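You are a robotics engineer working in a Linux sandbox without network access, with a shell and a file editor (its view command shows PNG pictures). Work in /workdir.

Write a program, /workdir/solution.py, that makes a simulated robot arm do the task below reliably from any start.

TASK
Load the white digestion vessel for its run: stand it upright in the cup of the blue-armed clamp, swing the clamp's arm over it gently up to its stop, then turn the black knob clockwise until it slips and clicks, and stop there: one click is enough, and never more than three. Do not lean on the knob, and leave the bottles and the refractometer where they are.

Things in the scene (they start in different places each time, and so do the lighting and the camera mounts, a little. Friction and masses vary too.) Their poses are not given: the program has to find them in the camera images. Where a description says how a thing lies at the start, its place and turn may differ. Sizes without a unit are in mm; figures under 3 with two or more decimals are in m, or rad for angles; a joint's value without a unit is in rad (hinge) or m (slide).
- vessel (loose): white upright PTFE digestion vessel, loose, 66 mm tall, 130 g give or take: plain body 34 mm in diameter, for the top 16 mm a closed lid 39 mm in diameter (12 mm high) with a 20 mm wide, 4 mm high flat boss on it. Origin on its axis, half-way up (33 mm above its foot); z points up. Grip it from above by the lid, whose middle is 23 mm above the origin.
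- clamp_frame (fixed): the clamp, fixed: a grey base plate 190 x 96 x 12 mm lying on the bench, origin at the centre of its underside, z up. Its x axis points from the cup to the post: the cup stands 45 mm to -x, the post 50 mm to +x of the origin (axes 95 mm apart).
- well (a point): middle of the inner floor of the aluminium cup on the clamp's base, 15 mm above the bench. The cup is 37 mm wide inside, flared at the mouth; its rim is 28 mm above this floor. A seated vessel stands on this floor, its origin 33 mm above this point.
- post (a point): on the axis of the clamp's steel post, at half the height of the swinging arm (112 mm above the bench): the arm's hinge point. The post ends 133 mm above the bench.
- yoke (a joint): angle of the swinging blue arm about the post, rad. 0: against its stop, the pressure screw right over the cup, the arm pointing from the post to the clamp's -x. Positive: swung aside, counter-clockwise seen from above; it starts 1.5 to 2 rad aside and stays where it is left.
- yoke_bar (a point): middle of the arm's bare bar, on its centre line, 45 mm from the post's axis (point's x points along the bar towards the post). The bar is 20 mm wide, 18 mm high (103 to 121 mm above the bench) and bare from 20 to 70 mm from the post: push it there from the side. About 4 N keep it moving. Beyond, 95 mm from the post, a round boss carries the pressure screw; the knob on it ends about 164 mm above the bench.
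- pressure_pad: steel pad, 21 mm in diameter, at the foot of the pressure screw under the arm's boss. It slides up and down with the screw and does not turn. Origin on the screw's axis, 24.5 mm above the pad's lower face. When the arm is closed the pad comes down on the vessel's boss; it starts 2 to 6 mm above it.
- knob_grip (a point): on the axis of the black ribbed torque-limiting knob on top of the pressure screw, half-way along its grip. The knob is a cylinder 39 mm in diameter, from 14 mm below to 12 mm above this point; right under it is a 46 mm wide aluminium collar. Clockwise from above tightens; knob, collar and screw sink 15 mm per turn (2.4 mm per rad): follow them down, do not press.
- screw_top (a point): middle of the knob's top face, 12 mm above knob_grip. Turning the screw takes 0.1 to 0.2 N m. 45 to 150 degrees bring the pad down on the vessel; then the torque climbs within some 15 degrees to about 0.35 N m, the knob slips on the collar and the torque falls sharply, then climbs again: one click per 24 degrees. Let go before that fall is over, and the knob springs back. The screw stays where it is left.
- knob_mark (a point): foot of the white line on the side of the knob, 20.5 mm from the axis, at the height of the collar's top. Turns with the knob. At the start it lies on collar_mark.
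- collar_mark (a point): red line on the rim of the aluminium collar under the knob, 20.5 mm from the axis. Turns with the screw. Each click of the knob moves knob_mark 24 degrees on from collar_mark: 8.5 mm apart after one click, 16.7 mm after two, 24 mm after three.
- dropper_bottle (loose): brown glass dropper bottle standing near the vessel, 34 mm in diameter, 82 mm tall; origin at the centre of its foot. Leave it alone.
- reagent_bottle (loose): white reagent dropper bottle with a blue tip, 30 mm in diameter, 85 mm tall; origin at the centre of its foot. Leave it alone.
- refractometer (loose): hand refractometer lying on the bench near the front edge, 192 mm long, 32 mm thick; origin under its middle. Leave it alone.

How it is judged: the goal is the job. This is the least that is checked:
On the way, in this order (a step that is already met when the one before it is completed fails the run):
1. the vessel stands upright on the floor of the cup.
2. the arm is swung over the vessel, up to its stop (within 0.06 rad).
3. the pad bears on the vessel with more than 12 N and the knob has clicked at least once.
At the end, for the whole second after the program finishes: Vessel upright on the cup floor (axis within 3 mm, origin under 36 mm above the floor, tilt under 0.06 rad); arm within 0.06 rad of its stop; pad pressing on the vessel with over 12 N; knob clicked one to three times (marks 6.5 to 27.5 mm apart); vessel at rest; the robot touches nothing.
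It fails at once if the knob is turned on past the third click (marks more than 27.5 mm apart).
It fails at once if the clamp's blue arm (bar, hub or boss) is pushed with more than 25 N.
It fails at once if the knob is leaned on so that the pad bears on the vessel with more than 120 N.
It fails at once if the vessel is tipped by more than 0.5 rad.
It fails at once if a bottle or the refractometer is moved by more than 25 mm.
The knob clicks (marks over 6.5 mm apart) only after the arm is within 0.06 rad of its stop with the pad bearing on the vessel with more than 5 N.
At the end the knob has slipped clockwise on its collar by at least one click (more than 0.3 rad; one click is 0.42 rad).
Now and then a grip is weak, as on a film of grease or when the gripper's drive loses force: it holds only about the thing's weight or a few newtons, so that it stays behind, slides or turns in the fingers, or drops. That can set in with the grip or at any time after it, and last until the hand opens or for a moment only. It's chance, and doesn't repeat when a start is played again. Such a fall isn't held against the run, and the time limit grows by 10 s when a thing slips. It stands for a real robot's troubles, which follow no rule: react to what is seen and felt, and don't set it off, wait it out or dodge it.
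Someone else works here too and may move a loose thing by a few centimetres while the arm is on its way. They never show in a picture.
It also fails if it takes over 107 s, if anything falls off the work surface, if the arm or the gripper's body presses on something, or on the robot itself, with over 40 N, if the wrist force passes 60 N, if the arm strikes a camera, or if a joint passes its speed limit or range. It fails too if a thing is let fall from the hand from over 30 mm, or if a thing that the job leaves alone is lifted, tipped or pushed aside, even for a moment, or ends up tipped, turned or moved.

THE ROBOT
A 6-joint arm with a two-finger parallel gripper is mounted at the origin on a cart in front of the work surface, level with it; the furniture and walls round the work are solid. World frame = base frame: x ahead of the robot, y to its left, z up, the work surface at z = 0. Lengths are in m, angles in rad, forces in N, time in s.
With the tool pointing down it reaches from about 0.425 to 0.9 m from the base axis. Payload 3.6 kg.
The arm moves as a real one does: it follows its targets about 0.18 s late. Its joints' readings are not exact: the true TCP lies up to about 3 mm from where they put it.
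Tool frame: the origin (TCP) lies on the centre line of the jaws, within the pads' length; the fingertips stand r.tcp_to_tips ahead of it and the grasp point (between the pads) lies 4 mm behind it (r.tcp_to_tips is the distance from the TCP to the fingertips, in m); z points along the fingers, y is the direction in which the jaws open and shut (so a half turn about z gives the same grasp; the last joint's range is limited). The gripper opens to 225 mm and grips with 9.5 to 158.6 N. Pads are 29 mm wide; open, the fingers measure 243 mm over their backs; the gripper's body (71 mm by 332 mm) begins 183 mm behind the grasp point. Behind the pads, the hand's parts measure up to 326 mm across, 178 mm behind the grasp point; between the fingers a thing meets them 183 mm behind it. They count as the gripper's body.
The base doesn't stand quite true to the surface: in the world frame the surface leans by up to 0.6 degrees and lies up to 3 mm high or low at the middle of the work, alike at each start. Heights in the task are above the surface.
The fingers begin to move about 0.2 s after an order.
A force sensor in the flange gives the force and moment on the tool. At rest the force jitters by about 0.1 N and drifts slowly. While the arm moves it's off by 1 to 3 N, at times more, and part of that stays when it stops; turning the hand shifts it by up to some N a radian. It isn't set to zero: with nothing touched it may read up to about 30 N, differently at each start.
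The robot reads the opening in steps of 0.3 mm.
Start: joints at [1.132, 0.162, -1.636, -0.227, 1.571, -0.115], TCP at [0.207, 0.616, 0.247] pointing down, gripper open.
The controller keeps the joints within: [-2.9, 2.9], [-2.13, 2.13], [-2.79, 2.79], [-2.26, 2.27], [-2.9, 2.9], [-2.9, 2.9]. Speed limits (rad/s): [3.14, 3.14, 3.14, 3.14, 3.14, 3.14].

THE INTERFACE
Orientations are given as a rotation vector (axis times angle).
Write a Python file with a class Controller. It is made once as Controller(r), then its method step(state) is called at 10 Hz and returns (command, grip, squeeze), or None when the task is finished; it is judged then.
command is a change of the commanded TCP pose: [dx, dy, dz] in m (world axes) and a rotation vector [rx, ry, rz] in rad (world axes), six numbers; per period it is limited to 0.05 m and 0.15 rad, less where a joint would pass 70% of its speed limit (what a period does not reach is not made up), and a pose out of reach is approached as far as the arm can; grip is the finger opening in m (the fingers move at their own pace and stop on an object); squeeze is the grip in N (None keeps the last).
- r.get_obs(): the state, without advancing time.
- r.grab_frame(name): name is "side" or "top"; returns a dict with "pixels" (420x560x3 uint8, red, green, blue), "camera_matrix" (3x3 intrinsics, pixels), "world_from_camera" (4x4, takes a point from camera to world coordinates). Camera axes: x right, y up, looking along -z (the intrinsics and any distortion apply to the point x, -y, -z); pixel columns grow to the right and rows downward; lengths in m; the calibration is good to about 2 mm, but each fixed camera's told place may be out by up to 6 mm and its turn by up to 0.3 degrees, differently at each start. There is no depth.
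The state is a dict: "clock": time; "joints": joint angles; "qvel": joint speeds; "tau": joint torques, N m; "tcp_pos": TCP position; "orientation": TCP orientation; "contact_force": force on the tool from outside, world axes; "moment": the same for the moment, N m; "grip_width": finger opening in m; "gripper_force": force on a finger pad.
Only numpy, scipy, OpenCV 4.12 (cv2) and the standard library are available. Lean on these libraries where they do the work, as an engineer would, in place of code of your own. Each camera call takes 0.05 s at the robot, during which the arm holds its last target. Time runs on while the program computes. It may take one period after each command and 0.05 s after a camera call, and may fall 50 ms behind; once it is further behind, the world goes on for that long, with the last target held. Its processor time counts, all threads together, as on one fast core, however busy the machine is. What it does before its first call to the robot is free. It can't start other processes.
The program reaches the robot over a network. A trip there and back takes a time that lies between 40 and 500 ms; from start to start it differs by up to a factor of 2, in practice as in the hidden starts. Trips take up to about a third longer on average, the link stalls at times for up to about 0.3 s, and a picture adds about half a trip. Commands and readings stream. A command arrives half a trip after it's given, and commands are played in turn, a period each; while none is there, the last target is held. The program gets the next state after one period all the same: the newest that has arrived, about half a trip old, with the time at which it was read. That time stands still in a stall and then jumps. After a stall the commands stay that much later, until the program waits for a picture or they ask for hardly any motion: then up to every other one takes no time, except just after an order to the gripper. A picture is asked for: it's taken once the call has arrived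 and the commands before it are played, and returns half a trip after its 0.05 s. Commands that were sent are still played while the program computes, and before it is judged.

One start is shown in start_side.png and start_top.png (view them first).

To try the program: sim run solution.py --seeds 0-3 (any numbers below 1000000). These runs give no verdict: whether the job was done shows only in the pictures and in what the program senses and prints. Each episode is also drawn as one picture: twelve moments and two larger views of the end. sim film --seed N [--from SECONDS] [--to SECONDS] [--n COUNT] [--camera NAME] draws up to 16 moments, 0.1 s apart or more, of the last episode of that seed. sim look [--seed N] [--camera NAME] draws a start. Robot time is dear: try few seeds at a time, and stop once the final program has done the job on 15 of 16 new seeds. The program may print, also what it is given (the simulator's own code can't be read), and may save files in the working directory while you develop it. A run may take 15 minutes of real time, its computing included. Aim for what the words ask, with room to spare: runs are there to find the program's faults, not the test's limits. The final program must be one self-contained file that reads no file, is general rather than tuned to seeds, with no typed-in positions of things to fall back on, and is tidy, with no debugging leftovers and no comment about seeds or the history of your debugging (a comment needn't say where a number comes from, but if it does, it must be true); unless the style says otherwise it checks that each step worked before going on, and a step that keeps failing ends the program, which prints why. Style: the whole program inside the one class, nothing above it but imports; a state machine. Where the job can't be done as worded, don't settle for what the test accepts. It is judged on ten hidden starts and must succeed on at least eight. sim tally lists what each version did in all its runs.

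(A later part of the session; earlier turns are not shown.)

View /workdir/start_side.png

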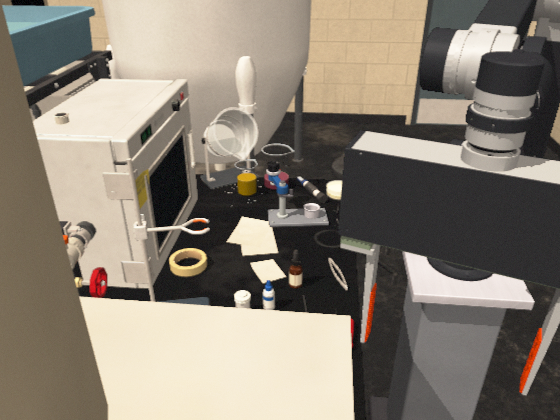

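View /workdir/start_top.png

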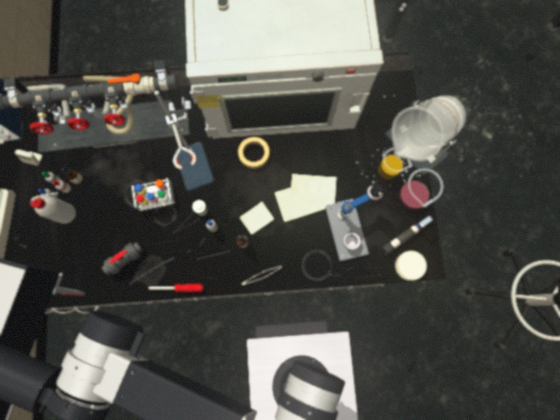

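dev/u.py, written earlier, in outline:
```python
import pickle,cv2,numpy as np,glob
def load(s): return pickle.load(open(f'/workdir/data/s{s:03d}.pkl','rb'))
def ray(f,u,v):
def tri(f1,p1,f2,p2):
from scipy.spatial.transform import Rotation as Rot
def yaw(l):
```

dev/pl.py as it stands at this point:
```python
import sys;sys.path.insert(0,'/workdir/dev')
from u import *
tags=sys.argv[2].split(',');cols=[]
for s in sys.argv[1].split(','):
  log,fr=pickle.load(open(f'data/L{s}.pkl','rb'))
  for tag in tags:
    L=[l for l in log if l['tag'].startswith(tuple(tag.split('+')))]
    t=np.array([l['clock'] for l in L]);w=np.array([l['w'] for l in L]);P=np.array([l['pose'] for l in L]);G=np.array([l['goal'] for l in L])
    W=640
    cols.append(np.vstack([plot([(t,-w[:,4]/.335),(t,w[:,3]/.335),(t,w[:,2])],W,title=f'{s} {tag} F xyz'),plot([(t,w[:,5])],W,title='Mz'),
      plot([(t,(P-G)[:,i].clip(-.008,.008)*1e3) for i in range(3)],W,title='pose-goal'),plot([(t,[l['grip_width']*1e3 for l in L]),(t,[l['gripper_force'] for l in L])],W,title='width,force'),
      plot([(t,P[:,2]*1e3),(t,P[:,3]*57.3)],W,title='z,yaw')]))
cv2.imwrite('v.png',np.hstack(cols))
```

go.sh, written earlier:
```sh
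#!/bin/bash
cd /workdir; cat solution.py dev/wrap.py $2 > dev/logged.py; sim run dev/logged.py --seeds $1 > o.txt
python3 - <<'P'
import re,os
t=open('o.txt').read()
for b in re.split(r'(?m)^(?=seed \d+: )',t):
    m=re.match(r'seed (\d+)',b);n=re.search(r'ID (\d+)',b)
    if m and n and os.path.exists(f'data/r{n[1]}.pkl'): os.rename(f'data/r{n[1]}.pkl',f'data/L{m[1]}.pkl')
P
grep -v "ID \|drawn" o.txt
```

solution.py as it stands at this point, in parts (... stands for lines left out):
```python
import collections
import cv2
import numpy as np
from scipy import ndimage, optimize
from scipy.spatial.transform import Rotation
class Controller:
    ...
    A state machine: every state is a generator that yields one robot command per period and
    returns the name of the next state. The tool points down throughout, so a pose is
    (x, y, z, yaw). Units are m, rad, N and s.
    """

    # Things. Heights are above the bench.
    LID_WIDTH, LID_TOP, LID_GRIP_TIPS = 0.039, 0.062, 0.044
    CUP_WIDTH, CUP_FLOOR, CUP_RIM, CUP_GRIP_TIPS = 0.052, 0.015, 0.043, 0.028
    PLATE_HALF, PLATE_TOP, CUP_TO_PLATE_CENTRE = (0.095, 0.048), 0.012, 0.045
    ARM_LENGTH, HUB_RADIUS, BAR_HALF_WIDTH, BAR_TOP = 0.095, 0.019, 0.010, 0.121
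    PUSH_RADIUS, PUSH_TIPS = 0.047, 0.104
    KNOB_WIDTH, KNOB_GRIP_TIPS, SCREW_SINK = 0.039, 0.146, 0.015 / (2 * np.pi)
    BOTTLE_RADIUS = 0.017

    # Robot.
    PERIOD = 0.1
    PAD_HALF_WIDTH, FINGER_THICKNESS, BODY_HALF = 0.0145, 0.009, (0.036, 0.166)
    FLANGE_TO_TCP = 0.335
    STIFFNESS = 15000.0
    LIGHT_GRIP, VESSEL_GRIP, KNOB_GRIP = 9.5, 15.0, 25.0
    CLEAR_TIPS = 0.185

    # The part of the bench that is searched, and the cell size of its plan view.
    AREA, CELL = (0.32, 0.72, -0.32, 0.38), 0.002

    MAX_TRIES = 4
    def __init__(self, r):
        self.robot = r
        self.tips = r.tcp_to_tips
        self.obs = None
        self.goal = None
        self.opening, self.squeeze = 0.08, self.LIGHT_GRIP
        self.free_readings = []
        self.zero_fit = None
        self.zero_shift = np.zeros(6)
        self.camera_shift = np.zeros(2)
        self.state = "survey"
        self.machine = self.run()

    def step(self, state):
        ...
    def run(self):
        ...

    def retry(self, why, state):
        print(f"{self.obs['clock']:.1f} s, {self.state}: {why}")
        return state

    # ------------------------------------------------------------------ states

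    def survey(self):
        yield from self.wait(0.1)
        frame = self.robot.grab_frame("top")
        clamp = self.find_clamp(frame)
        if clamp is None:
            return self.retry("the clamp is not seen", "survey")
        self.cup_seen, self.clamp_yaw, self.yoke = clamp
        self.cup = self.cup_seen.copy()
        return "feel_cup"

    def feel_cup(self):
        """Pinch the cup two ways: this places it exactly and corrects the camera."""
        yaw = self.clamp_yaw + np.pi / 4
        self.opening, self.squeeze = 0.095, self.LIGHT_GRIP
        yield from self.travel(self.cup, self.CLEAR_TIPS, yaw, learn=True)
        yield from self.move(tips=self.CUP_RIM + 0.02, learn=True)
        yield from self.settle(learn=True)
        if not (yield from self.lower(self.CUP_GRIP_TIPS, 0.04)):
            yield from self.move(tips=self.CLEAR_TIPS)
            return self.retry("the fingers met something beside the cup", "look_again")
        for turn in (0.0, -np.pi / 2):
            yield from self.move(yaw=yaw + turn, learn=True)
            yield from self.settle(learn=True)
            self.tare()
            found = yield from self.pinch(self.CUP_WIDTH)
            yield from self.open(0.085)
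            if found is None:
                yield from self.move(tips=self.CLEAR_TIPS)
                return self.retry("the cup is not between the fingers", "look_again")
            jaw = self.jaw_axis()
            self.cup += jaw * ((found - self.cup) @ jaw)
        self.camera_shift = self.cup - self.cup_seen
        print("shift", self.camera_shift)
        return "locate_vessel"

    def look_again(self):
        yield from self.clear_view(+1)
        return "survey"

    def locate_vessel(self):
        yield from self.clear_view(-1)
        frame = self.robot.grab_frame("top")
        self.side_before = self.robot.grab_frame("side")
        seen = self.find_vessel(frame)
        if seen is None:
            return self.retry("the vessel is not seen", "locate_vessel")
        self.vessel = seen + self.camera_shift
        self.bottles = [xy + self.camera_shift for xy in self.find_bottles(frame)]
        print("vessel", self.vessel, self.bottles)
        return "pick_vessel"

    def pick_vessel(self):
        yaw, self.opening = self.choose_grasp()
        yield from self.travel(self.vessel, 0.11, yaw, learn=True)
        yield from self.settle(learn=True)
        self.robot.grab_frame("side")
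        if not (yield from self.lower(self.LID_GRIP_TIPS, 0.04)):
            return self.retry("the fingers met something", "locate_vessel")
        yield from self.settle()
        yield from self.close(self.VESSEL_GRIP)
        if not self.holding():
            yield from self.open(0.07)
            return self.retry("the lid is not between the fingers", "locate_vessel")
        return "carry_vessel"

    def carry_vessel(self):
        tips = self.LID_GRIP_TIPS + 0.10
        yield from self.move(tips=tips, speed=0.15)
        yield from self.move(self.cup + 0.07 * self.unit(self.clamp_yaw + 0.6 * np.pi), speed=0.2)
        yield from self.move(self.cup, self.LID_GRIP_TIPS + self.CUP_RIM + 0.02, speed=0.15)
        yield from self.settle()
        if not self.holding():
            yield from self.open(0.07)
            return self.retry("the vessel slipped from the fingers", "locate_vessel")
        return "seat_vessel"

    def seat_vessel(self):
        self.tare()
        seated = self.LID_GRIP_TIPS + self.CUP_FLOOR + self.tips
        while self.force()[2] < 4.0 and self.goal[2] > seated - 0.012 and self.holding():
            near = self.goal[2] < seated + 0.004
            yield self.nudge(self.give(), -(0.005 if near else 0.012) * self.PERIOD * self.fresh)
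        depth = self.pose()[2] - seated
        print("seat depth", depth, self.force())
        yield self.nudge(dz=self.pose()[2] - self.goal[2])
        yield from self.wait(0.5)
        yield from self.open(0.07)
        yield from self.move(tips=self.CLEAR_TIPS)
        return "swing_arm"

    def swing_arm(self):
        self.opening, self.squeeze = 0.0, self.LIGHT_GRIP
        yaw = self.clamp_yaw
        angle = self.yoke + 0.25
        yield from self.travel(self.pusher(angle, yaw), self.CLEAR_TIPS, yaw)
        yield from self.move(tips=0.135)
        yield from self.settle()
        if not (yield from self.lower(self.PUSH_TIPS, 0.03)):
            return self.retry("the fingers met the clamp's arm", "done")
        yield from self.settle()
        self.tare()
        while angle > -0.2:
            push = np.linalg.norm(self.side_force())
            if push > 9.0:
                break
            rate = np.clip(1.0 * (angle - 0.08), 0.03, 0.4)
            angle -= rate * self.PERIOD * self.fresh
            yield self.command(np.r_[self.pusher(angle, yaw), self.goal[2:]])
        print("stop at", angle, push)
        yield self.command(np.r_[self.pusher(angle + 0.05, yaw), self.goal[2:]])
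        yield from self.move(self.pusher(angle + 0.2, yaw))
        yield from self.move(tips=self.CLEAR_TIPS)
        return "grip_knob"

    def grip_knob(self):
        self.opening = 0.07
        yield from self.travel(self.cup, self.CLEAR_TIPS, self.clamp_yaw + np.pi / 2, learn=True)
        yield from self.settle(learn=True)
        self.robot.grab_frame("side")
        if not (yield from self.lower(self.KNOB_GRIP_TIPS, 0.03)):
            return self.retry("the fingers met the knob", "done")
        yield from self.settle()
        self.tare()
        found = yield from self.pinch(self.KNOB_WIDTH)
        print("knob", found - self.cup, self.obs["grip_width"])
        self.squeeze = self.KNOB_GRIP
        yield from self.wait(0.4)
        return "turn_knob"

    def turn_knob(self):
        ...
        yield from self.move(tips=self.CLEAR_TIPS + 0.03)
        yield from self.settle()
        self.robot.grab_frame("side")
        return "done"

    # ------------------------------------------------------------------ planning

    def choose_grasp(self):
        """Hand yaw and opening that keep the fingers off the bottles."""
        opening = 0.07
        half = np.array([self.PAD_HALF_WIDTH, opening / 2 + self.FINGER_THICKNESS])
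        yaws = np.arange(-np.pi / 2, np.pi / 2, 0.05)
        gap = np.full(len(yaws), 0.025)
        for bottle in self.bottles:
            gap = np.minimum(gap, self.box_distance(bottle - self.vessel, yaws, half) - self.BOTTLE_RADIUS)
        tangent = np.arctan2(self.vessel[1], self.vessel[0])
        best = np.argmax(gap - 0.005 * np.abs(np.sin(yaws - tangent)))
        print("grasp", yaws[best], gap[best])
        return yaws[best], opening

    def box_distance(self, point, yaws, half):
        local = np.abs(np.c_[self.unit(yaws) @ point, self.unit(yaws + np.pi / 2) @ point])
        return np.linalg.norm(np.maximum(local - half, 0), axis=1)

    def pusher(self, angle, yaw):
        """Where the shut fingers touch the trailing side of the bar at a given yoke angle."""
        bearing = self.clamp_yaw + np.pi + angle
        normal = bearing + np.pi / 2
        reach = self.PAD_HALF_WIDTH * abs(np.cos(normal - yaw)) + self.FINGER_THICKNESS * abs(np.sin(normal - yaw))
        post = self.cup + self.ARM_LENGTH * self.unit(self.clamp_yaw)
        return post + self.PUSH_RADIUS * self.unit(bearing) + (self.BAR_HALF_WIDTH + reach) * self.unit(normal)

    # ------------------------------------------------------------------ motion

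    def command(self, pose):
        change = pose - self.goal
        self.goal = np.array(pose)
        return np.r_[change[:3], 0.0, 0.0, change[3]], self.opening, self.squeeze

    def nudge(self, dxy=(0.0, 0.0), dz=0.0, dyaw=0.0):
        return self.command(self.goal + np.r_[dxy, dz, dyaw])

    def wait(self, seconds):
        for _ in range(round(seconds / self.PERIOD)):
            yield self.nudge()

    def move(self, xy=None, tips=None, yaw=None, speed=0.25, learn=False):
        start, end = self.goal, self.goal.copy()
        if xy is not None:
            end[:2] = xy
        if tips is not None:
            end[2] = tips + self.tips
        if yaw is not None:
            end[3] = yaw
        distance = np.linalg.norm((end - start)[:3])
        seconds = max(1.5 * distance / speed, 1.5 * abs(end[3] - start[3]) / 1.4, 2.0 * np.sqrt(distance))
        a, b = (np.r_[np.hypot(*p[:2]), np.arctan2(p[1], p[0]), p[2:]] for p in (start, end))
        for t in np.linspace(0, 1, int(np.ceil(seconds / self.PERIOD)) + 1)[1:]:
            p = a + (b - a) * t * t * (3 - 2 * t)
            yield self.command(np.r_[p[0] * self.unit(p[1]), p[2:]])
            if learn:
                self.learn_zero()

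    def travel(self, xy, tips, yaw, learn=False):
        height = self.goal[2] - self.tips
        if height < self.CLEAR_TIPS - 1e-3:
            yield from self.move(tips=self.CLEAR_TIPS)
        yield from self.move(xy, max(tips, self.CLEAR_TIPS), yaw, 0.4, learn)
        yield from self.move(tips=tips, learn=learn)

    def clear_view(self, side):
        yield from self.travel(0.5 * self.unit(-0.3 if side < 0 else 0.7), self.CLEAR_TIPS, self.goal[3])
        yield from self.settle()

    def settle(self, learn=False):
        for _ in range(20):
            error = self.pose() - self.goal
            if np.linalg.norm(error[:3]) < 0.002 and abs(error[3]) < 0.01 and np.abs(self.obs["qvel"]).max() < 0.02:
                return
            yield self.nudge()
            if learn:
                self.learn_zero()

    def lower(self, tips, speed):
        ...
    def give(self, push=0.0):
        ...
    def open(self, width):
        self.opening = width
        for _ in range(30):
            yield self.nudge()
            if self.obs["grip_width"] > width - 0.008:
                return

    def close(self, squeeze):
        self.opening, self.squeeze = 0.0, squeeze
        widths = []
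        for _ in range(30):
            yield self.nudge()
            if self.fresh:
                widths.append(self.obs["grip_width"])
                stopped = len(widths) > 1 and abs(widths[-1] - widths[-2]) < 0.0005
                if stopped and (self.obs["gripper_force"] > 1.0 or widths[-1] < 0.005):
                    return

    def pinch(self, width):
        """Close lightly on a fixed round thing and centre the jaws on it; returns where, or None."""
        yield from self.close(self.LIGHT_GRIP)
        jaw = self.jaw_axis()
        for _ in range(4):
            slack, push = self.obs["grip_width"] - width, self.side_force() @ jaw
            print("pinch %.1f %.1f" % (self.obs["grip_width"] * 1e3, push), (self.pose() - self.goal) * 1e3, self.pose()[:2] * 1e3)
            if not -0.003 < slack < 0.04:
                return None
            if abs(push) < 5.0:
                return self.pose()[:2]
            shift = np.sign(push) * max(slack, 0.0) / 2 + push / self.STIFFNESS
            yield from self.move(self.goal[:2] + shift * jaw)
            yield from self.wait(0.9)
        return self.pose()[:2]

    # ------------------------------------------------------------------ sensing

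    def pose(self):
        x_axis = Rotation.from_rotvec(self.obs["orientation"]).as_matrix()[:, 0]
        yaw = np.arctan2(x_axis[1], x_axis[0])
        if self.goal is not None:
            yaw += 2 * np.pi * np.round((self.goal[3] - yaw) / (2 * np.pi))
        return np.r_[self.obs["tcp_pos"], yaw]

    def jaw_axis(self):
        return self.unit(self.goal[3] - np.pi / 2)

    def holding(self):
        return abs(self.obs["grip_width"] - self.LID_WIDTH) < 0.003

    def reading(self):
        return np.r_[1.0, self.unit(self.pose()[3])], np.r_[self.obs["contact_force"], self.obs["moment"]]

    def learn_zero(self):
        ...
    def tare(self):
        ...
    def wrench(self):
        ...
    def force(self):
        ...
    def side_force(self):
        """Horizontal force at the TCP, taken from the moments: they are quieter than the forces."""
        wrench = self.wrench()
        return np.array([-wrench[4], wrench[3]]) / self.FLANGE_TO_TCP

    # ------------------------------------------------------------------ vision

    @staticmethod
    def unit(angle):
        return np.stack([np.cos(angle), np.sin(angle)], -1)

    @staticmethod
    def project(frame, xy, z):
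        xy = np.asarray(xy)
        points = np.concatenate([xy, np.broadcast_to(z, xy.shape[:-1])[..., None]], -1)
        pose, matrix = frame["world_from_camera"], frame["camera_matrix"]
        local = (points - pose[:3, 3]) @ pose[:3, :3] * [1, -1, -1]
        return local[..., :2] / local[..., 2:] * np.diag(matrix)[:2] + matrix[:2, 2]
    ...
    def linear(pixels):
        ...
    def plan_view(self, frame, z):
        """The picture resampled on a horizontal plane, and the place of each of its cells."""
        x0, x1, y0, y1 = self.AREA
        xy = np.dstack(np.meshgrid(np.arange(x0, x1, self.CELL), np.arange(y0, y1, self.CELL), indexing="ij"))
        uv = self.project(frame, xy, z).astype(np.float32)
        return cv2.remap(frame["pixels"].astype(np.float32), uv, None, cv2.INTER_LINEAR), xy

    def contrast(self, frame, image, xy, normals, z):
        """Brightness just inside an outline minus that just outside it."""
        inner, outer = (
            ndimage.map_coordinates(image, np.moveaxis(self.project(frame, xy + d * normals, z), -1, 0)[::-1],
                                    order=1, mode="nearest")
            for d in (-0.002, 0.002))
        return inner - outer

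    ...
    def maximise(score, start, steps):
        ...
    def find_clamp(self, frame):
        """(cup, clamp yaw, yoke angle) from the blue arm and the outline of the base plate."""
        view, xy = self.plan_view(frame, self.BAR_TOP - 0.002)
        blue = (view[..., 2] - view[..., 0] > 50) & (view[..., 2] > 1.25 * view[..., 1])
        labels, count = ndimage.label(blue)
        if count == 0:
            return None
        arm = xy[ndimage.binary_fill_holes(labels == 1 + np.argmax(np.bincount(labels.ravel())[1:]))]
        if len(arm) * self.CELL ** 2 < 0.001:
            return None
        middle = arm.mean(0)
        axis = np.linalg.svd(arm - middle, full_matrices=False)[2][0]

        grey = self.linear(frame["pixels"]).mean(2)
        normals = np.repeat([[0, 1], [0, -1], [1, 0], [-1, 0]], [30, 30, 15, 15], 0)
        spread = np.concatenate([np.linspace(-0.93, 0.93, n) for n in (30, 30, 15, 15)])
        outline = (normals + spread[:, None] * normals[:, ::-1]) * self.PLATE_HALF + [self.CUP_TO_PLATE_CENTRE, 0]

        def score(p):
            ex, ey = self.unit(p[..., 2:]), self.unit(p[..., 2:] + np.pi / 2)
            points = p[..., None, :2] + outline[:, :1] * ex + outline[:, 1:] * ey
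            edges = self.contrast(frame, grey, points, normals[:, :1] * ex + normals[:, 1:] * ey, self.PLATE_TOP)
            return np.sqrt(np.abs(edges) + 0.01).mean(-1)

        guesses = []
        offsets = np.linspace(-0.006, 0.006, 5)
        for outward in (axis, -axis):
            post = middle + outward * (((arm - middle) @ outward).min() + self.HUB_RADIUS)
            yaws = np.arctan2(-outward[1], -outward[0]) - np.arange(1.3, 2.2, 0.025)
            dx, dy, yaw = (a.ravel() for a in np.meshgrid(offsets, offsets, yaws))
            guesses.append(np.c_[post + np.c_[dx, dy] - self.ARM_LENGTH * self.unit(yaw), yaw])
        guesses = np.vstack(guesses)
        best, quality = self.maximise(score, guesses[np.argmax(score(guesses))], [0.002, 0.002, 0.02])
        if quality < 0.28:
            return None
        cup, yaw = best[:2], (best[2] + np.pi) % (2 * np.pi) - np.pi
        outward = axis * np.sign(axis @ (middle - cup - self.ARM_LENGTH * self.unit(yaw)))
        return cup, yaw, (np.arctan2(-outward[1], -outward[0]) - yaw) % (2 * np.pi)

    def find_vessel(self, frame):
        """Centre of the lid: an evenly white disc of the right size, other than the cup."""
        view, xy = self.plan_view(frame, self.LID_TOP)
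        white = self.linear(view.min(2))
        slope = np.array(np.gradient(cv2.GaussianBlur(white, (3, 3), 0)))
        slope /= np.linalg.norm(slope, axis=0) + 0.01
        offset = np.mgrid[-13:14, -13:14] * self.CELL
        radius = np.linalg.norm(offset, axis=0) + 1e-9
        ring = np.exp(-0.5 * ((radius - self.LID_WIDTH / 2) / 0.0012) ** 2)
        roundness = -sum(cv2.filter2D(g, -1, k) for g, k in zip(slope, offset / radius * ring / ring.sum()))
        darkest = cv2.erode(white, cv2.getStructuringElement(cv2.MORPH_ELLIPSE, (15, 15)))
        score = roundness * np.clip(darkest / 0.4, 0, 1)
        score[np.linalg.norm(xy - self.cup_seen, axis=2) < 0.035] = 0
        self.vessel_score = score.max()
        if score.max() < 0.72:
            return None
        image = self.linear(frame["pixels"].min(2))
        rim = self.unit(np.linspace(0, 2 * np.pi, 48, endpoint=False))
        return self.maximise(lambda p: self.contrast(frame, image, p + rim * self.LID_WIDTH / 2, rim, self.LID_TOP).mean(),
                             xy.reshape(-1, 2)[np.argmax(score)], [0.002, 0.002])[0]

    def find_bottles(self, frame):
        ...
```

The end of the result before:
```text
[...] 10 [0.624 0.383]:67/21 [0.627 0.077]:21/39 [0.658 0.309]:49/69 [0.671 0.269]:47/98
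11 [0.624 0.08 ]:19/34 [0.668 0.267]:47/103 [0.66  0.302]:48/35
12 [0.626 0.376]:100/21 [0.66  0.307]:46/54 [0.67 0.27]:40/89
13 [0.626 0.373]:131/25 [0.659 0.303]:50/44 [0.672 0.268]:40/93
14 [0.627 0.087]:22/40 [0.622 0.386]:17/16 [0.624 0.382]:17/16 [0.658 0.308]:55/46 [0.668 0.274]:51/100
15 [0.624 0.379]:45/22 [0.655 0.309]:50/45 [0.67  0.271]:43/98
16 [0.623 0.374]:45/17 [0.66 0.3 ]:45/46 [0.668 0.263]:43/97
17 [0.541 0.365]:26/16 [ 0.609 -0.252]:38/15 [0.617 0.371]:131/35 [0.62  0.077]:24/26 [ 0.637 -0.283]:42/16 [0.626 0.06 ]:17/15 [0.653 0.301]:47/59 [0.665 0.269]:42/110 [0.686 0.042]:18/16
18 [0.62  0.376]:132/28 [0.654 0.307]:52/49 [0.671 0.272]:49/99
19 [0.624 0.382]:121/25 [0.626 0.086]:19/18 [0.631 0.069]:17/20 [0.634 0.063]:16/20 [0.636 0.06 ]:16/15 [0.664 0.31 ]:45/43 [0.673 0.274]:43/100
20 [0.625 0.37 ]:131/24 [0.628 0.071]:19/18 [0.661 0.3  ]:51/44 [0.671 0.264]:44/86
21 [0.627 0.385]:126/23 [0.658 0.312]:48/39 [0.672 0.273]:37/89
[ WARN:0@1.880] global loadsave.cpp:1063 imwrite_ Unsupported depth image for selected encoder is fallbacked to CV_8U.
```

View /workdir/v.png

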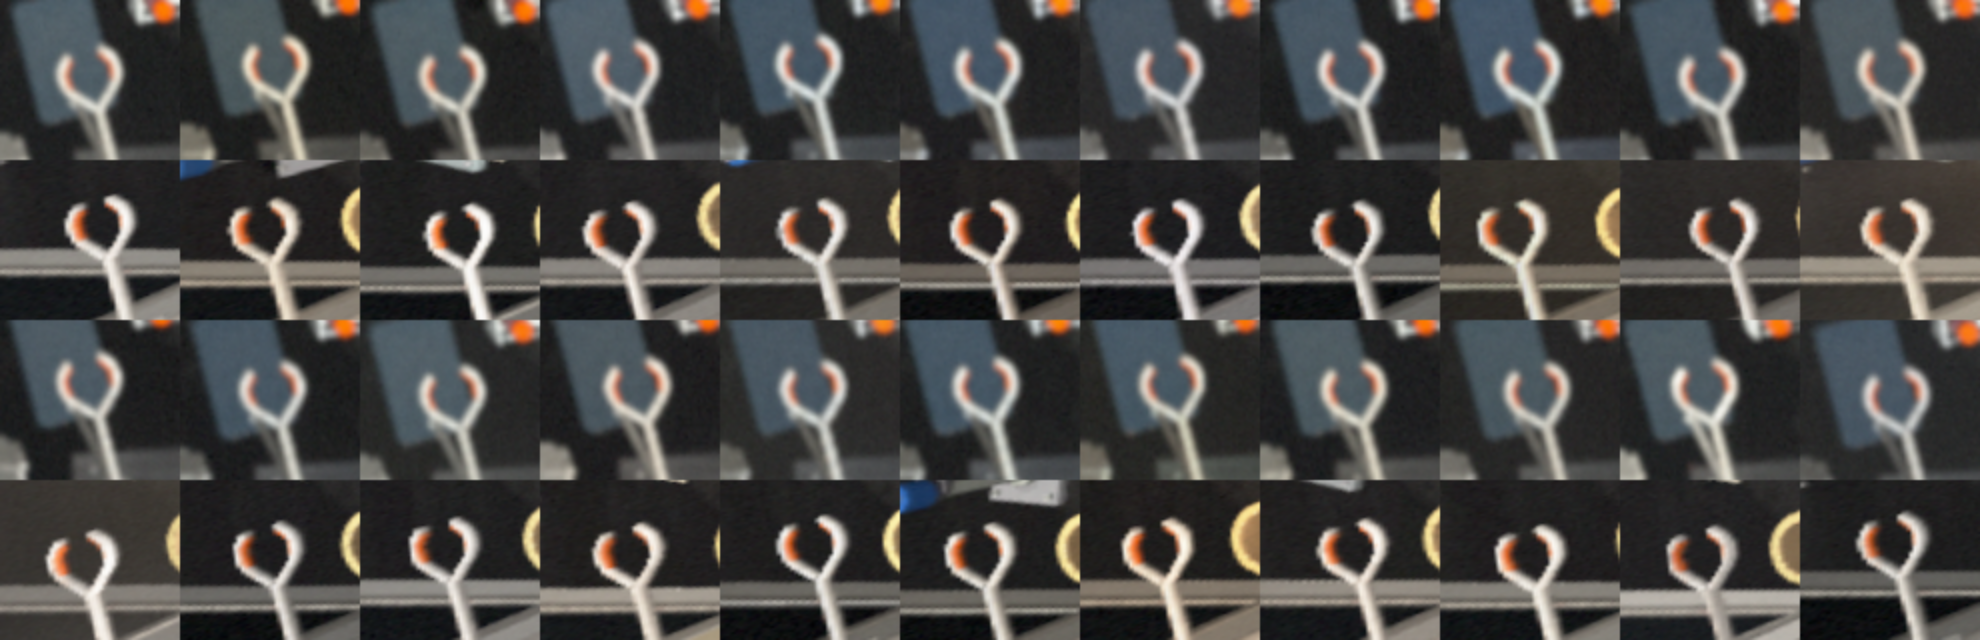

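```bash
cd /workdir; python3 - <<'E'
s=open('solution.py').read()
def between(a,b,new):
    global s
    i=s.index(a);j=s.index(b,i);s=s[:i]+new+s[j:]
s=s.replace("0.052, 0.015, 0.043","0.0526, 0.015, 0.043")
s=s.replace("    BOTTLE_RADIUS = 0.017\n","    BOTTLE_RADIUS, BOTTLE_TOP = 0.017, 0.085\n    CLAW_HEIGHT, CLAW_RADIUS = 0.25, 0.024\n")
s=s.replace("    STIFFNESS = 15000.0\n","    FLEX = 1.3e-5\n")
s=s.replace("        self.state = \"survey\"\n","        self.was_gripped = False\n        self.vessel = None\n        self.bad_yaws = []\n        self.state = \"survey\"\n")
between("    def survey(self)","    def swing_arm",'''    def survey(self):
        yield self.nudge()
        top, side = self.robot.grab_frame("top"), self.robot.grab_frame("side")
        clamp = self.find_clamp(top)
        if clamp is None:
            return self.retry("the clamp is not seen", "survey")
        self.cup_seen, self.clamp_yaw = clamp
        self.cup = self.cup_seen.copy()
        self.yoke = self.find_yoke(top)
        self.claws = self.find_claws(top, side)
        return "feel_cup"

    def feel_cup(self):
        """Pinch the cup two ways: this places it exactly and corrects the camera."""
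        yaw = self.clamp_yaw + np.pi / 4
        self.opening = 0.095
        yield from self.travel(self.cup, self.CUP_RIM + 0.01, yaw, learn=True)
        if not (yield from self.lower(self.CUP_GRIP_TIPS, 0.03)):
            return self.retry("the fingers met something beside the cup", "step_aside")
        for turn in (0.0, -np.pi / 2):
            yield from self.move(self.cup, yaw=yaw + turn, learn=True)
            yield from self.settle(learn=True)
            offset = yield from self.pinch(self.CUP_WIDTH, self.cup)
            yield from self.open(0.09)
            if offset is None:
                return self.retry("the cup is not between the fingers", "step_aside")
            self.cup += offset
        self.camera_shift = self.cup - self.cup_seen
        print("shift", self.camera_shift)
        return "locate_vessel"

    def step_aside(self):
        yield from self.clear_view(0.7)
        return "survey"

    def locate_vessel(self):
        yield from self.clear_view(-0.3)
        top, self.side_view = self.robot.grab_frame("top"), self.robot.grab_frame("side")
        seen = self.find_vessel(top)
        self.bottles = [xy + self.camera_shift for xy in self.find_bottles(top)]
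        if seen is not None:
            place = seen + self.camera_shift
            if self.vessel is not None and np.linalg.norm(place - self.vessel) < 0.002:
                self.side_view = None
            self.vessel = place
            on_plate = self.box_distance(place - self.on_clamp(self.CUP_TO_PLATE_CENTRE), self.clamp_yaw, self.PLATE_HALF) == 0
            self.support = self.PLATE_TOP if on_plate else 0.0
        elif self.was_gripped:
            print("The vessel is not on the bench: feeling for it in the cup.")
            self.vessel, self.support, self.side_view = self.cup, self.CUP_FLOOR, None
        else:
            return self.retry("the vessel is not seen", "locate_vessel")
        print("vessel", self.vessel, self.vessel_score)
        return "pick_vessel"

    def pick_vessel(self):
        yaw, self.opening = self.choose_grasp()
        yield from self.travel(self.vessel, 0.135, yaw, learn=True)
        yield from self.settle(learn=True)
        if self.side_view is not None and self.has_moved(self.side_view, self.robot.grab_frame("side")):
            return self.retry("the vessel seems to have moved", "locate_vessel")
        yield from self.move(tips=self.support + self.LID_TOP + 0.008)
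        yield from self.settle()
        if not ((yield from self.lower(self.support + self.LID_TOP - 0.004, 0.008))
                and (yield from self.lower(self.support + self.LID_GRIP_TIPS, 0.02))):
            self.bad_yaws.append(yaw)
            return self.retry("the hand met something", "locate_vessel")
        yield from self.close(self.VESSEL_GRIP)
        if not self.holding():
            yield from self.open(self.LID_WIDTH + 0.03)
            return self.retry("the lid is not between the fingers", "locate_vessel")
        self.was_gripped = True
        return "seat_vessel" if self.support == self.CUP_FLOOR else "carry_vessel"

    def carry_vessel(self):
        foot, via = self.choose_route()
        for xy, height in ((None, foot), (via, foot), (self.cup, foot), (self.cup, self.CUP_RIM + 0.02)):
            for command in self.move(xy, self.LID_GRIP_TIPS + height, speed=0.18):
                yield command
                if not self.holding():
                    yield from self.open(self.LID_WIDTH + 0.03)
                    return self.retry("the vessel slipped from the fingers", "locate_vessel")
        yield from self.settle()
        return "seat_vessel"

    def seat_vessel(self):
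        """Lower the vessel, yielding sideways to the cup's mouth, until it stands on the floor."""
        self.tare()
        seated = self.LID_GRIP_TIPS + self.CUP_FLOOR + self.tips
        for _ in range(120):
            if self.force()[2] > 4.0 or not self.holding() or self.goal[2] < seated - 0.012:
                break
            speed = 0.004 if self.goal[2] < seated + 0.003 else 0.012
            yield self.nudge(self.give(), -speed * self.PERIOD * self.fresh)
        touched, height = self.force()[2] > 4.0, self.pose()[2] - seated
        print("seat depth", height, self.force())
        yield self.nudge(dz=self.pose()[2] + 0.0005 - self.goal[2])
        yield from self.wait(0.4)
        if self.holding() and not (touched and height < 0.02):
            yield from self.move(self.cup, self.LID_GRIP_TIPS + self.CUP_RIM + 0.02)
            yield from self.settle()
            return self.retry("the vessel did not reach the floor of the cup", "seat_vessel")
        held = self.holding()
        yield from self.open(self.LID_WIDTH + 0.03)
        if not held:
            return self.retry("the vessel slipped from the fingers", "locate_vessel")
        return "swing_arm"

''')
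between("    def swing_arm","    def grip_knob",'''    def swing_arm(self):
        """Push the bar round with the shut fingers, slowing to a creep before the stop."""
        yield from self.move(tips=self.CLEAR_TIPS)
        self.opening, self.squeeze = 0.0, self.LIGHT_GRIP
        yaw, angle = self.clamp_yaw / 2, self.yoke + 0.2
        yield from self.travel(self.pusher(angle, yaw), self.BAR_TOP + 0.008, yaw)
        yield from self.settle()
        if not (yield from self.lower(self.PUSH_TIPS, 0.02)):
            return self.retry("the fingers met the clamp's arm", "locate_arm")
        self.tare()
        pushes = collections.deque([0.0], maxlen=25)
        while angle > -0.15:
            push = np.linalg.norm(self.side_force())
            if push > (np.median(pushes) + 3.5 if angle < 0.1 else 16.0):
                break
            pushes.append(push)
            rate = np.clip(min(1.0 * (angle - 0.06), 0.12 + 1.5 * max(self.yoke - 0.08 - angle, 0)), 0.03, 0.4)
            angle -= rate * self.PERIOD * self.fresh
            yield self.command(np.r_[self.pusher(angle, yaw), self.goal[2:]])
        print("stop at", angle, push)
        yield self.command(np.r_[self.pusher(angle + 0.05, yaw), self.goal[2:]])
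        yield from self.move(self.pusher(angle + 0.2, yaw))
        if not -0.15 < angle < 0.1:
            return self.retry("the arm's stop was not felt where it should be", "locate_arm")
        return "grip_knob"

    def locate_arm(self):
        yield from self.clear_view(0.7)
        self.yoke = self.find_yoke(self.robot.grab_frame("top"))
        return "swing_arm"

''')
s=s.replace('''        yield from self.settle()
        self.tare()
        found = yield from self.pinch(self.KNOB_WIDTH)
        print("knob", found - self.cup, self.obs["grip_width"])
        self.squeeze = self.KNOB_GRIP
        yield from self.wait(0.4)
''','''        yield from self.settle()
        offset = yield from self.pinch(self.KNOB_WIDTH, self.cup)
        print("knob", offset, self.obs["grip_width"])
        yield from self.move(self.cup + offset)
        yield from self.wait(0.3)
        self.squeeze = self.KNOB_GRIP
        yield from self.wait(0.4)
''')
between("    def choose_grasp","    def pusher",'''    def choose_grasp(self):
        """Hand yaw and opening that keep the fingers off bottles and post, and the body off the claw."""
        yaws = np.arange(-np.pi / 2, np.pi / 2, 0.04)
        tangent = np.arctan2(self.vessel[1], self.vessel[0])
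        for opening in (0.076, 0.066, 0.056):
            fingers = (self.PAD_HALF_WIDTH, opening / 2 + self.FINGER_THICKNESS)
            obstacles = [(xy, self.BOTTLE_RADIUS, fingers) for xy in self.bottles]
            obstacles += [(xy + self.camera_shift, self.CLAW_RADIUS, self.BODY_HALF) for xy in self.claws]
            obstacles += [(self.on_clamp(self.ARM_LENGTH), 2 * self.HUB_RADIUS, fingers)]
            gap = np.min([self.box_distance(xy - self.vessel, yaws, half) - radius for xy, radius, half in obstacles], 0)
            merit = np.minimum(gap, 0.022) - 0.004 * np.abs(np.sin(yaws - tangent))
            for yaw in self.bad_yaws:
                merit -= 0.01 * np.cos(yaws - yaw) ** 8
            best = np.argmax(merit)
            if gap[best] > 0.01:
                break
        print("grasp", yaws[best], gap[best], opening)
        return yaws[best], opening

    def choose_route(self):
        """(height of the vessel's foot, way point): low and round the bottles if there is room."""
        x, y = np.mgrid[0.38:0.68:0.02, -0.1:0.36:0.02]
        vias = [xy for xy in np.c_[x.ravel(), y.ravel()] if 0.43 < np.linalg.norm(xy) < 0.66] + [self.cup]
        t = np.linspace(0, 1, 30)[:, None]
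        paths = np.array([np.vstack([self.arc(self.vessel, xy, t), self.arc(xy, self.cup, t)]) for xy in vias])
        length = np.linalg.norm(np.diff(paths, axis=1), axis=2).sum(1)
        length[-1] -= 0.01

        def shortfall(xy, room):
            return np.maximum(min(room, np.linalg.norm(xy - self.vessel)) - np.linalg.norm(paths - xy, axis=2).min(1), 0)

        tight = sum(shortfall(xy, 0.058) for xy in self.bottles) + np.zeros(len(vias))
        best = np.argmin(length + 20 * tight + 100 * shortfall(self.on_clamp(self.ARM_LENGTH), 0.085))
        print("route", vias[best], tight[best])
        return (self.CUP_RIM + 0.02 if tight[best] < 0.005 else self.BOTTLE_TOP + 0.02), vias[best]

    def arc(self, start, end, t):
        """Blend of two poses or places that goes round the robot's base, to stay within reach."""
        a, b = (np.r_[np.hypot(*p[:2]), np.arctan2(p[1], p[0]), p[2:]] for p in (start, end))
        p = a + (b - a) * t
        return np.c_[p[:, :1] * self.unit(p[:, 1]), p[:, 2:]]

    def box_distance(self, point, yaws, half):
        local = np.abs(np.stack([self.unit(yaws) @ point, self.unit(yaws + np.pi / 2) @ point], -1))
        return np.linalg.norm(np.maximum(local - half, 0), axis=-1)

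    def on_clamp(self, x):
        """Place on the line from the cup through the post."""
        return self.cup + x * self.unit(self.clamp_yaw)

''')
s=s.replace("        post = self.cup + self.ARM_LENGTH * self.unit(self.clamp_yaw)\n        return post +","        post = self.on_clamp(self.ARM_LENGTH)\n        return post +")
between("        a, b = (np.r_[np.hypot(*p[:2]), np.arctan2(p[1], p[0]), p[2:]] for p in (start, end))\n        for t","            if learn:",'''        t = np.linspace(0, 1, int(np.ceil(seconds / self.PERIOD)) + 1)[1:, None]
        for pose in self.arc(start, end, t * t * (3 - 2 * t)):
            yield self.command(pose)
''')
between("    def clear_view","    def settle",'''    def clear_view(self, bearing):
        yield from self.travel(0.5 * self.unit(bearing), self.CLEAR_TIPS, self.goal[3])
        yield from self.wait(0.2)

''')
between("    def close(self","    # ------------------------------------------------------------------ sensing",'''    def close(self, squeeze):
        self.opening, self.squeeze = 0.0, squeeze
        widths = [self.obs["grip_width"]]
        for _ in range(30):
            yield self.nudge()
            if self.fresh:
                widths.append(self.obs["grip_width"])
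                if len(widths) > 3 and np.ptp(widths[-3:]) < 0.0005 and widths[-1] < widths[0] - 0.003:
                    return

    def pinch(self, width, expected):
        """Close lightly on a fixed round thing; returns its offset from `expected` along the jaws.

        Off centre, one finger stops first: the spare opening tells how far, the force which way.
        """
        self.tare()
        yield from self.close(self.LIGHT_GRIP)
        jaw = self.unit(self.goal[3] - np.pi / 2)
        spare, push = self.obs["grip_width"] - width, self.side_force() @ jaw
        print("pinch %.1f %.1f" % (self.obs["grip_width"] * 1e3, push))
        if not -0.003 < spare < 0.036:
            return None
        return jaw * ((self.pose()[:2] - expected) @ jaw + np.sign(push) * max(spare, 0) / 2 + push * self.FLEX)

''')
between("    def jaw_axis","    def holding","")
s=s.replace('"""(cup, clamp yaw, yoke angle) from the blue arm','"""(cup, clamp yaw) from the blue arm')
between("        cup, yaw = best[:2], (best","    def find_vessel",'''        return best[:2], (best[2] + np.pi) % (2 * np.pi) - np.pi

    def find_yoke(self, frame):
        """Angle of the blue bar about the post."""
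        pixels = self.linear(frame["pixels"])
        blue = pixels[..., 2] - pixels[..., 0]
        angles = np.arange(-0.5, 2.6, 0.01)
        rays = self.unit(self.clamp_yaw + np.pi + angles)[:, None] * np.linspace(0.035, 0.06, 10)[:, None]
        post = self.cup_seen + self.ARM_LENGTH * self.unit(self.clamp_yaw)
        profile = self.sample(frame, blue, post + rays, self.BAR_TOP - 0.002).mean(1)
        return np.average(angles, weights=np.maximum(profile - profile.max() / 2, 1e-9))

    def find_claws(self, top, side):
        """Orange pads of the retort stand's claw, which hangs at the height of the hand's body."""
        orange = []
        for frame in (top, side):
            view, xy = self.plan_view(frame, self.CLAW_HEIGHT)
            r, g, b = np.moveaxis(cv2.GaussianBlur(view, (0, 0), 1), 2, 0)
            orange.append(ndimage.maximum_filter(np.minimum(r - g, (r - b) / 1.5), 11))
        labels, count = ndimage.label((orange[0] > 28) & (orange[1] > 28))
        return [xy[labels == i + 1].mean(0) for i in range(count)]

    def has_moved(self, before, after):
        """Whether the vessel's patch of the side picture is no longer where it was."""
        u, v = np.round(self.project(before, self.vessel, self.support + 0.033)).astype(int)
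        patch = before["pixels"][v - 17:v + 18, u - 12:u + 13]
        match = cv2.matchTemplate(after["pixels"][v - 21:v + 22, u - 16:u + 17], patch, cv2.TM_CCOEFF_NORMED)
        print("match", match[4, 4], match.max())
        return match[4, 4] < max(0.8, match.max() - 0.02)

''')
between("    def contrast","    @staticmethod\n    def maximise",'''    def sample(self, frame, image, xy, z):
        return ndimage.map_coordinates(image, np.moveaxis(self.project(frame, xy, z), -1, 0)[::-1], order=1, mode="nearest")

    def contrast(self, frame, image, xy, normals, z):
        """Brightness just inside an outline minus that just outside it."""
        return self.sample(frame, image, xy - 0.002 * normals, z) - self.sample(frame, image, xy + 0.002 * normals, z)

''')
open('solution.py','w').write(s)
E
cat > dev/t2.py <<'E'
import sys,time;sys.path.insert(0,'dev');sys.path.insert(0,'.')
from u import *
from solution import Controller
class R: tcp_to_tips=.008
p=Controller(R)
for s in range(22):
    d=load(s);f=d['top'][0];t=time.time()
    p.cup_seen,p.clamp_yaw=p.find_clamp(f);p.cup=p.cup_seen;p.vessel=p.find_vessel(f);p.bottles=p.find_bottles(f);p.claws=p.find_claws(f,d['side'][0])
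    print(s,p.cup_seen,'%.3f %.2f'%(p.clamp_yaw,p.find_yoke(f)),p.vessel,len(p.claws),end=' ');p.choose_grasp();p.choose_route()
E
python3 dev/t2.py | paste - -; dev/go.sh 1-2;  python3 dev/pl.py 1 seat,swing,grip_k+turn
```

View /workdir/v.png

```text
0 [0.4537 0.0361] 0.105 1.62 [0.4106 0.2648] 2 grasp 0.5892036732051054 0.031269897779760504 0.076	route [0.48 0.32] 0.0026723448631506483
1 [ 0.557  -0.0416] 0.279 1.87 [0.5673 0.2099] 2 grasp 1.1092036732051058 0.023203569659962828 0.076	route [0.56 0.08] 0.0
2 [ 0.5508 -0.066 ] -0.245 1.77 [0.4748 0.1173] 3 grasp 0.22920367320510504 0.025331233515727983 0.076	route [ 0.5508 -0.066 ] 0.0
3 [ 0.482  -0.0601] 0.061 1.98 [0.5633 0.175 ] 2 grasp 0.7492036732051055 0.022187123634313966 0.076	route [0.52 0.06] 0.0
4 [0.5351 0.0246] -0.269 1.99 [0.4286 0.1013] 2 grasp 0.22920367320510504 0.13208421727520703 0.076	route [0.5351 0.0246] 0.0
5 [ 0.4785 -0.1202] -0.128 1.63 [0.6053 0.0992] 2 grasp 0.14920367320510497 0.028814009217536463 0.076	route [ 0.52 -0.04] 0.0
6 [ 0.4557 -0.0213] -0.071 1.57 [0.5616 0.2135] 2 grasp 0.34920367320510515 0.039593403510021656 0.076	route [0.44 0.18] 0.0
7 [ 0.4233 -0.1531] -0.163 1.82 [0.5258 0.2929] 2 grasp 0.5092036732051053 0.05024714667825651 0.076	route [0.42 0.2 ] 0.0
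8 [ 0.4822 -0.1078] 0.174 1.59 [0.5329 0.2307] 2 grasp -0.05079632679489521 0.01905413897478766 0.076	route [ 0.48 -0.08] 0.0007721003605002177
9 [ 0.4768 -0.1026] 0.168 1.89 [0.495  0.2865] 2 grasp 0.5092036732051053 0.02864466768784374 0.076	route [0.5  0.04] 0.0
10 [ 0.5433 -0.0398] -0.212 1.66 [0.5933 0.1808] 2 grasp 0.3092036732051051 0.03723197836357464 0.076	route [ 0.5433 -0.0398] 0.0
11 [ 0.3815 -0.1832] -0.283 1.80 [0.585  0.1932] 2 grasp 0.3092036732051051 0.03660326977362545 0.076	route [ 0.44 -0.1 ] 0.007174347594169843
12 [ 0.5202 -0.0962] -0.188 1.92 [0.3964 0.2365] 2 grasp 0.5492036732051053 0.06424643224125542 0.076	route [ 0.5202 -0.0962] 0.0
13 [ 0.5192 -0.1488] -0.147 1.94 [0.5716 0.0936] 2 grasp 0.14920367320510497 0.02876985687749841 0.076	route [ 0.5192 -0.1488] 0.0
14 [ 0.4591 -0.0552] 0.221 1.78 [0.4533 0.3164] 2 grasp 0.6292036732051054 0.024943932795503 0.076	route [ 0.46 -0.04] 0.01441674222463217
15 [ 0.5288 -0.1397] -0.271 1.74 [0.5084 0.2955] 2 grasp -0.8107963267948959 0.02224904726122795 0.076	route [ 0.5288 -0.1397] 0.0
16 [ 0.5627 -0.0097] -0.073 1.62 [0.4473 0.1944] 2 grasp 0.4292036732051052 0.060796172371475776 0.076	route [ 0.5627 -0.0097] 0.0
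17 [ 0.4403 -0.1314] -0.085 1.61 [0.5703 0.2602] 3 grasp 0.6692036732051054 0.01898895739790206 0.076	route [0.38 0.22] 0.005869207117626299
18 [ 0.5562 -0.0742] -0.250 1.80 [0.5392 0.3183] 2 grasp 0.5492036732051053 0.02775628628106641 0.076	route [0.48 0.22] 0.0009266702506363494
19 [ 0.4273 -0.1391] 0.061 1.93 [0.4657 0.1134] 3 grasp 0.22920367320510504 0.03695880534792824 0.076	route [ 0.4273 -0.1391] 0.0
20 [ 0.407  -0.1108] 0.253 1.85 [0.4611 0.143 ] 2 grasp 0.3092036732051051 0.026151164513385353 0.076	route [0.4  0.16] 0.0
21 [ 0.5142 -0.0929] -0.247 1.82 [0.5046 0.2139] 2 grasp 0.3892036732051052 0.04643468273388765 0.076	route [ 0.5142 -0.0929] 0.0
seed 1: ran (69.75 s, 0.05 s of it while the program computed)
  peaks (forces smoothed over 0.04 s; joint_speed as a share of its limit): {'wrist_N': 37.51, 'joint_speed': 0.43}
  printed:
    [0.0] survey
    [0.0] feel_cup
    pinch 63.2 18.2
    pinch 58.4 20.3
    shift [ 0.0024 -0.0089]
    [11.2] locate_vessel
    vessel [0.5696 0.201 ] 0.9440944
    grasp 1.1092036732051058 0.023313800687892655 0.076
    [13.3] pick_vessel
    match 0.9371901 0.9371901
    route [0.56 0.06] 0.0
    [22.0] carry_vessel
    [25.3] seat_vessel
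    seat depth 0.0014262153935085398 [-1.2117 -0.191   5.5647]
    [31.2] swing_arm
    stop at -0.00653595693779599 9.124687053490632
    [48.0] grip_knob
    pinch 38.8 4.3
    knob [0.0006 0.0002] 0.03878
    [55.0] turn_knob
    fall 2.574997286341475 0.36624457454605674 0.21973980513901925
    fall 3.015922783391371 0.3673176269588646 0.20307378548464622
    Done.
    [68.0] done
seed 2: ran (66.59 s, 0.05 s of it while the program computed)
  peaks (forces smoothed over 0.04 s; joint_speed as a share of its limit): {'wrist_N': 29.97, 'joint_speed': 0.43}; upsets: ['vessel was moved 19 mm at 3.0 s']
  printed:
    [0.0] survey
    [0.0] feel_cup
    pinch 53.2 -19.7
    pinch 62.0 20.6
    shift [-0.0073 -0.0018]
    [11.9] locate_vessel
    vessel [0.4834 0.1066] 0.8216245
    grasp 0.22920367320510504 0.03419143243461493 0.076
    [13.9] pick_vessel
    match 0.9725408 0.9725408
    route [ 0.5435 -0.0677] 0.0
    [22.6] carry_vessel
    [25.3] seat_vessel
    seat depth 0.00040660183733304267 [-1.9593  0.319   8.1311]
    [31.6] swing_arm
    stop at -0.03137923000235051 9.900847297625113
    [48.8] grip_knob
    pinch 38.8 3.4
    knob [ 0.0005 -0.0001] 0.03878
    [55.5] turn_knob
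    fall 1.315508903050396 0.3428844047059282 0.18764901946789822
    fall 1.7355826321385992 0.3703373670329463 0.20369241530866108
    Done.
    [64.8] done
2 run
```

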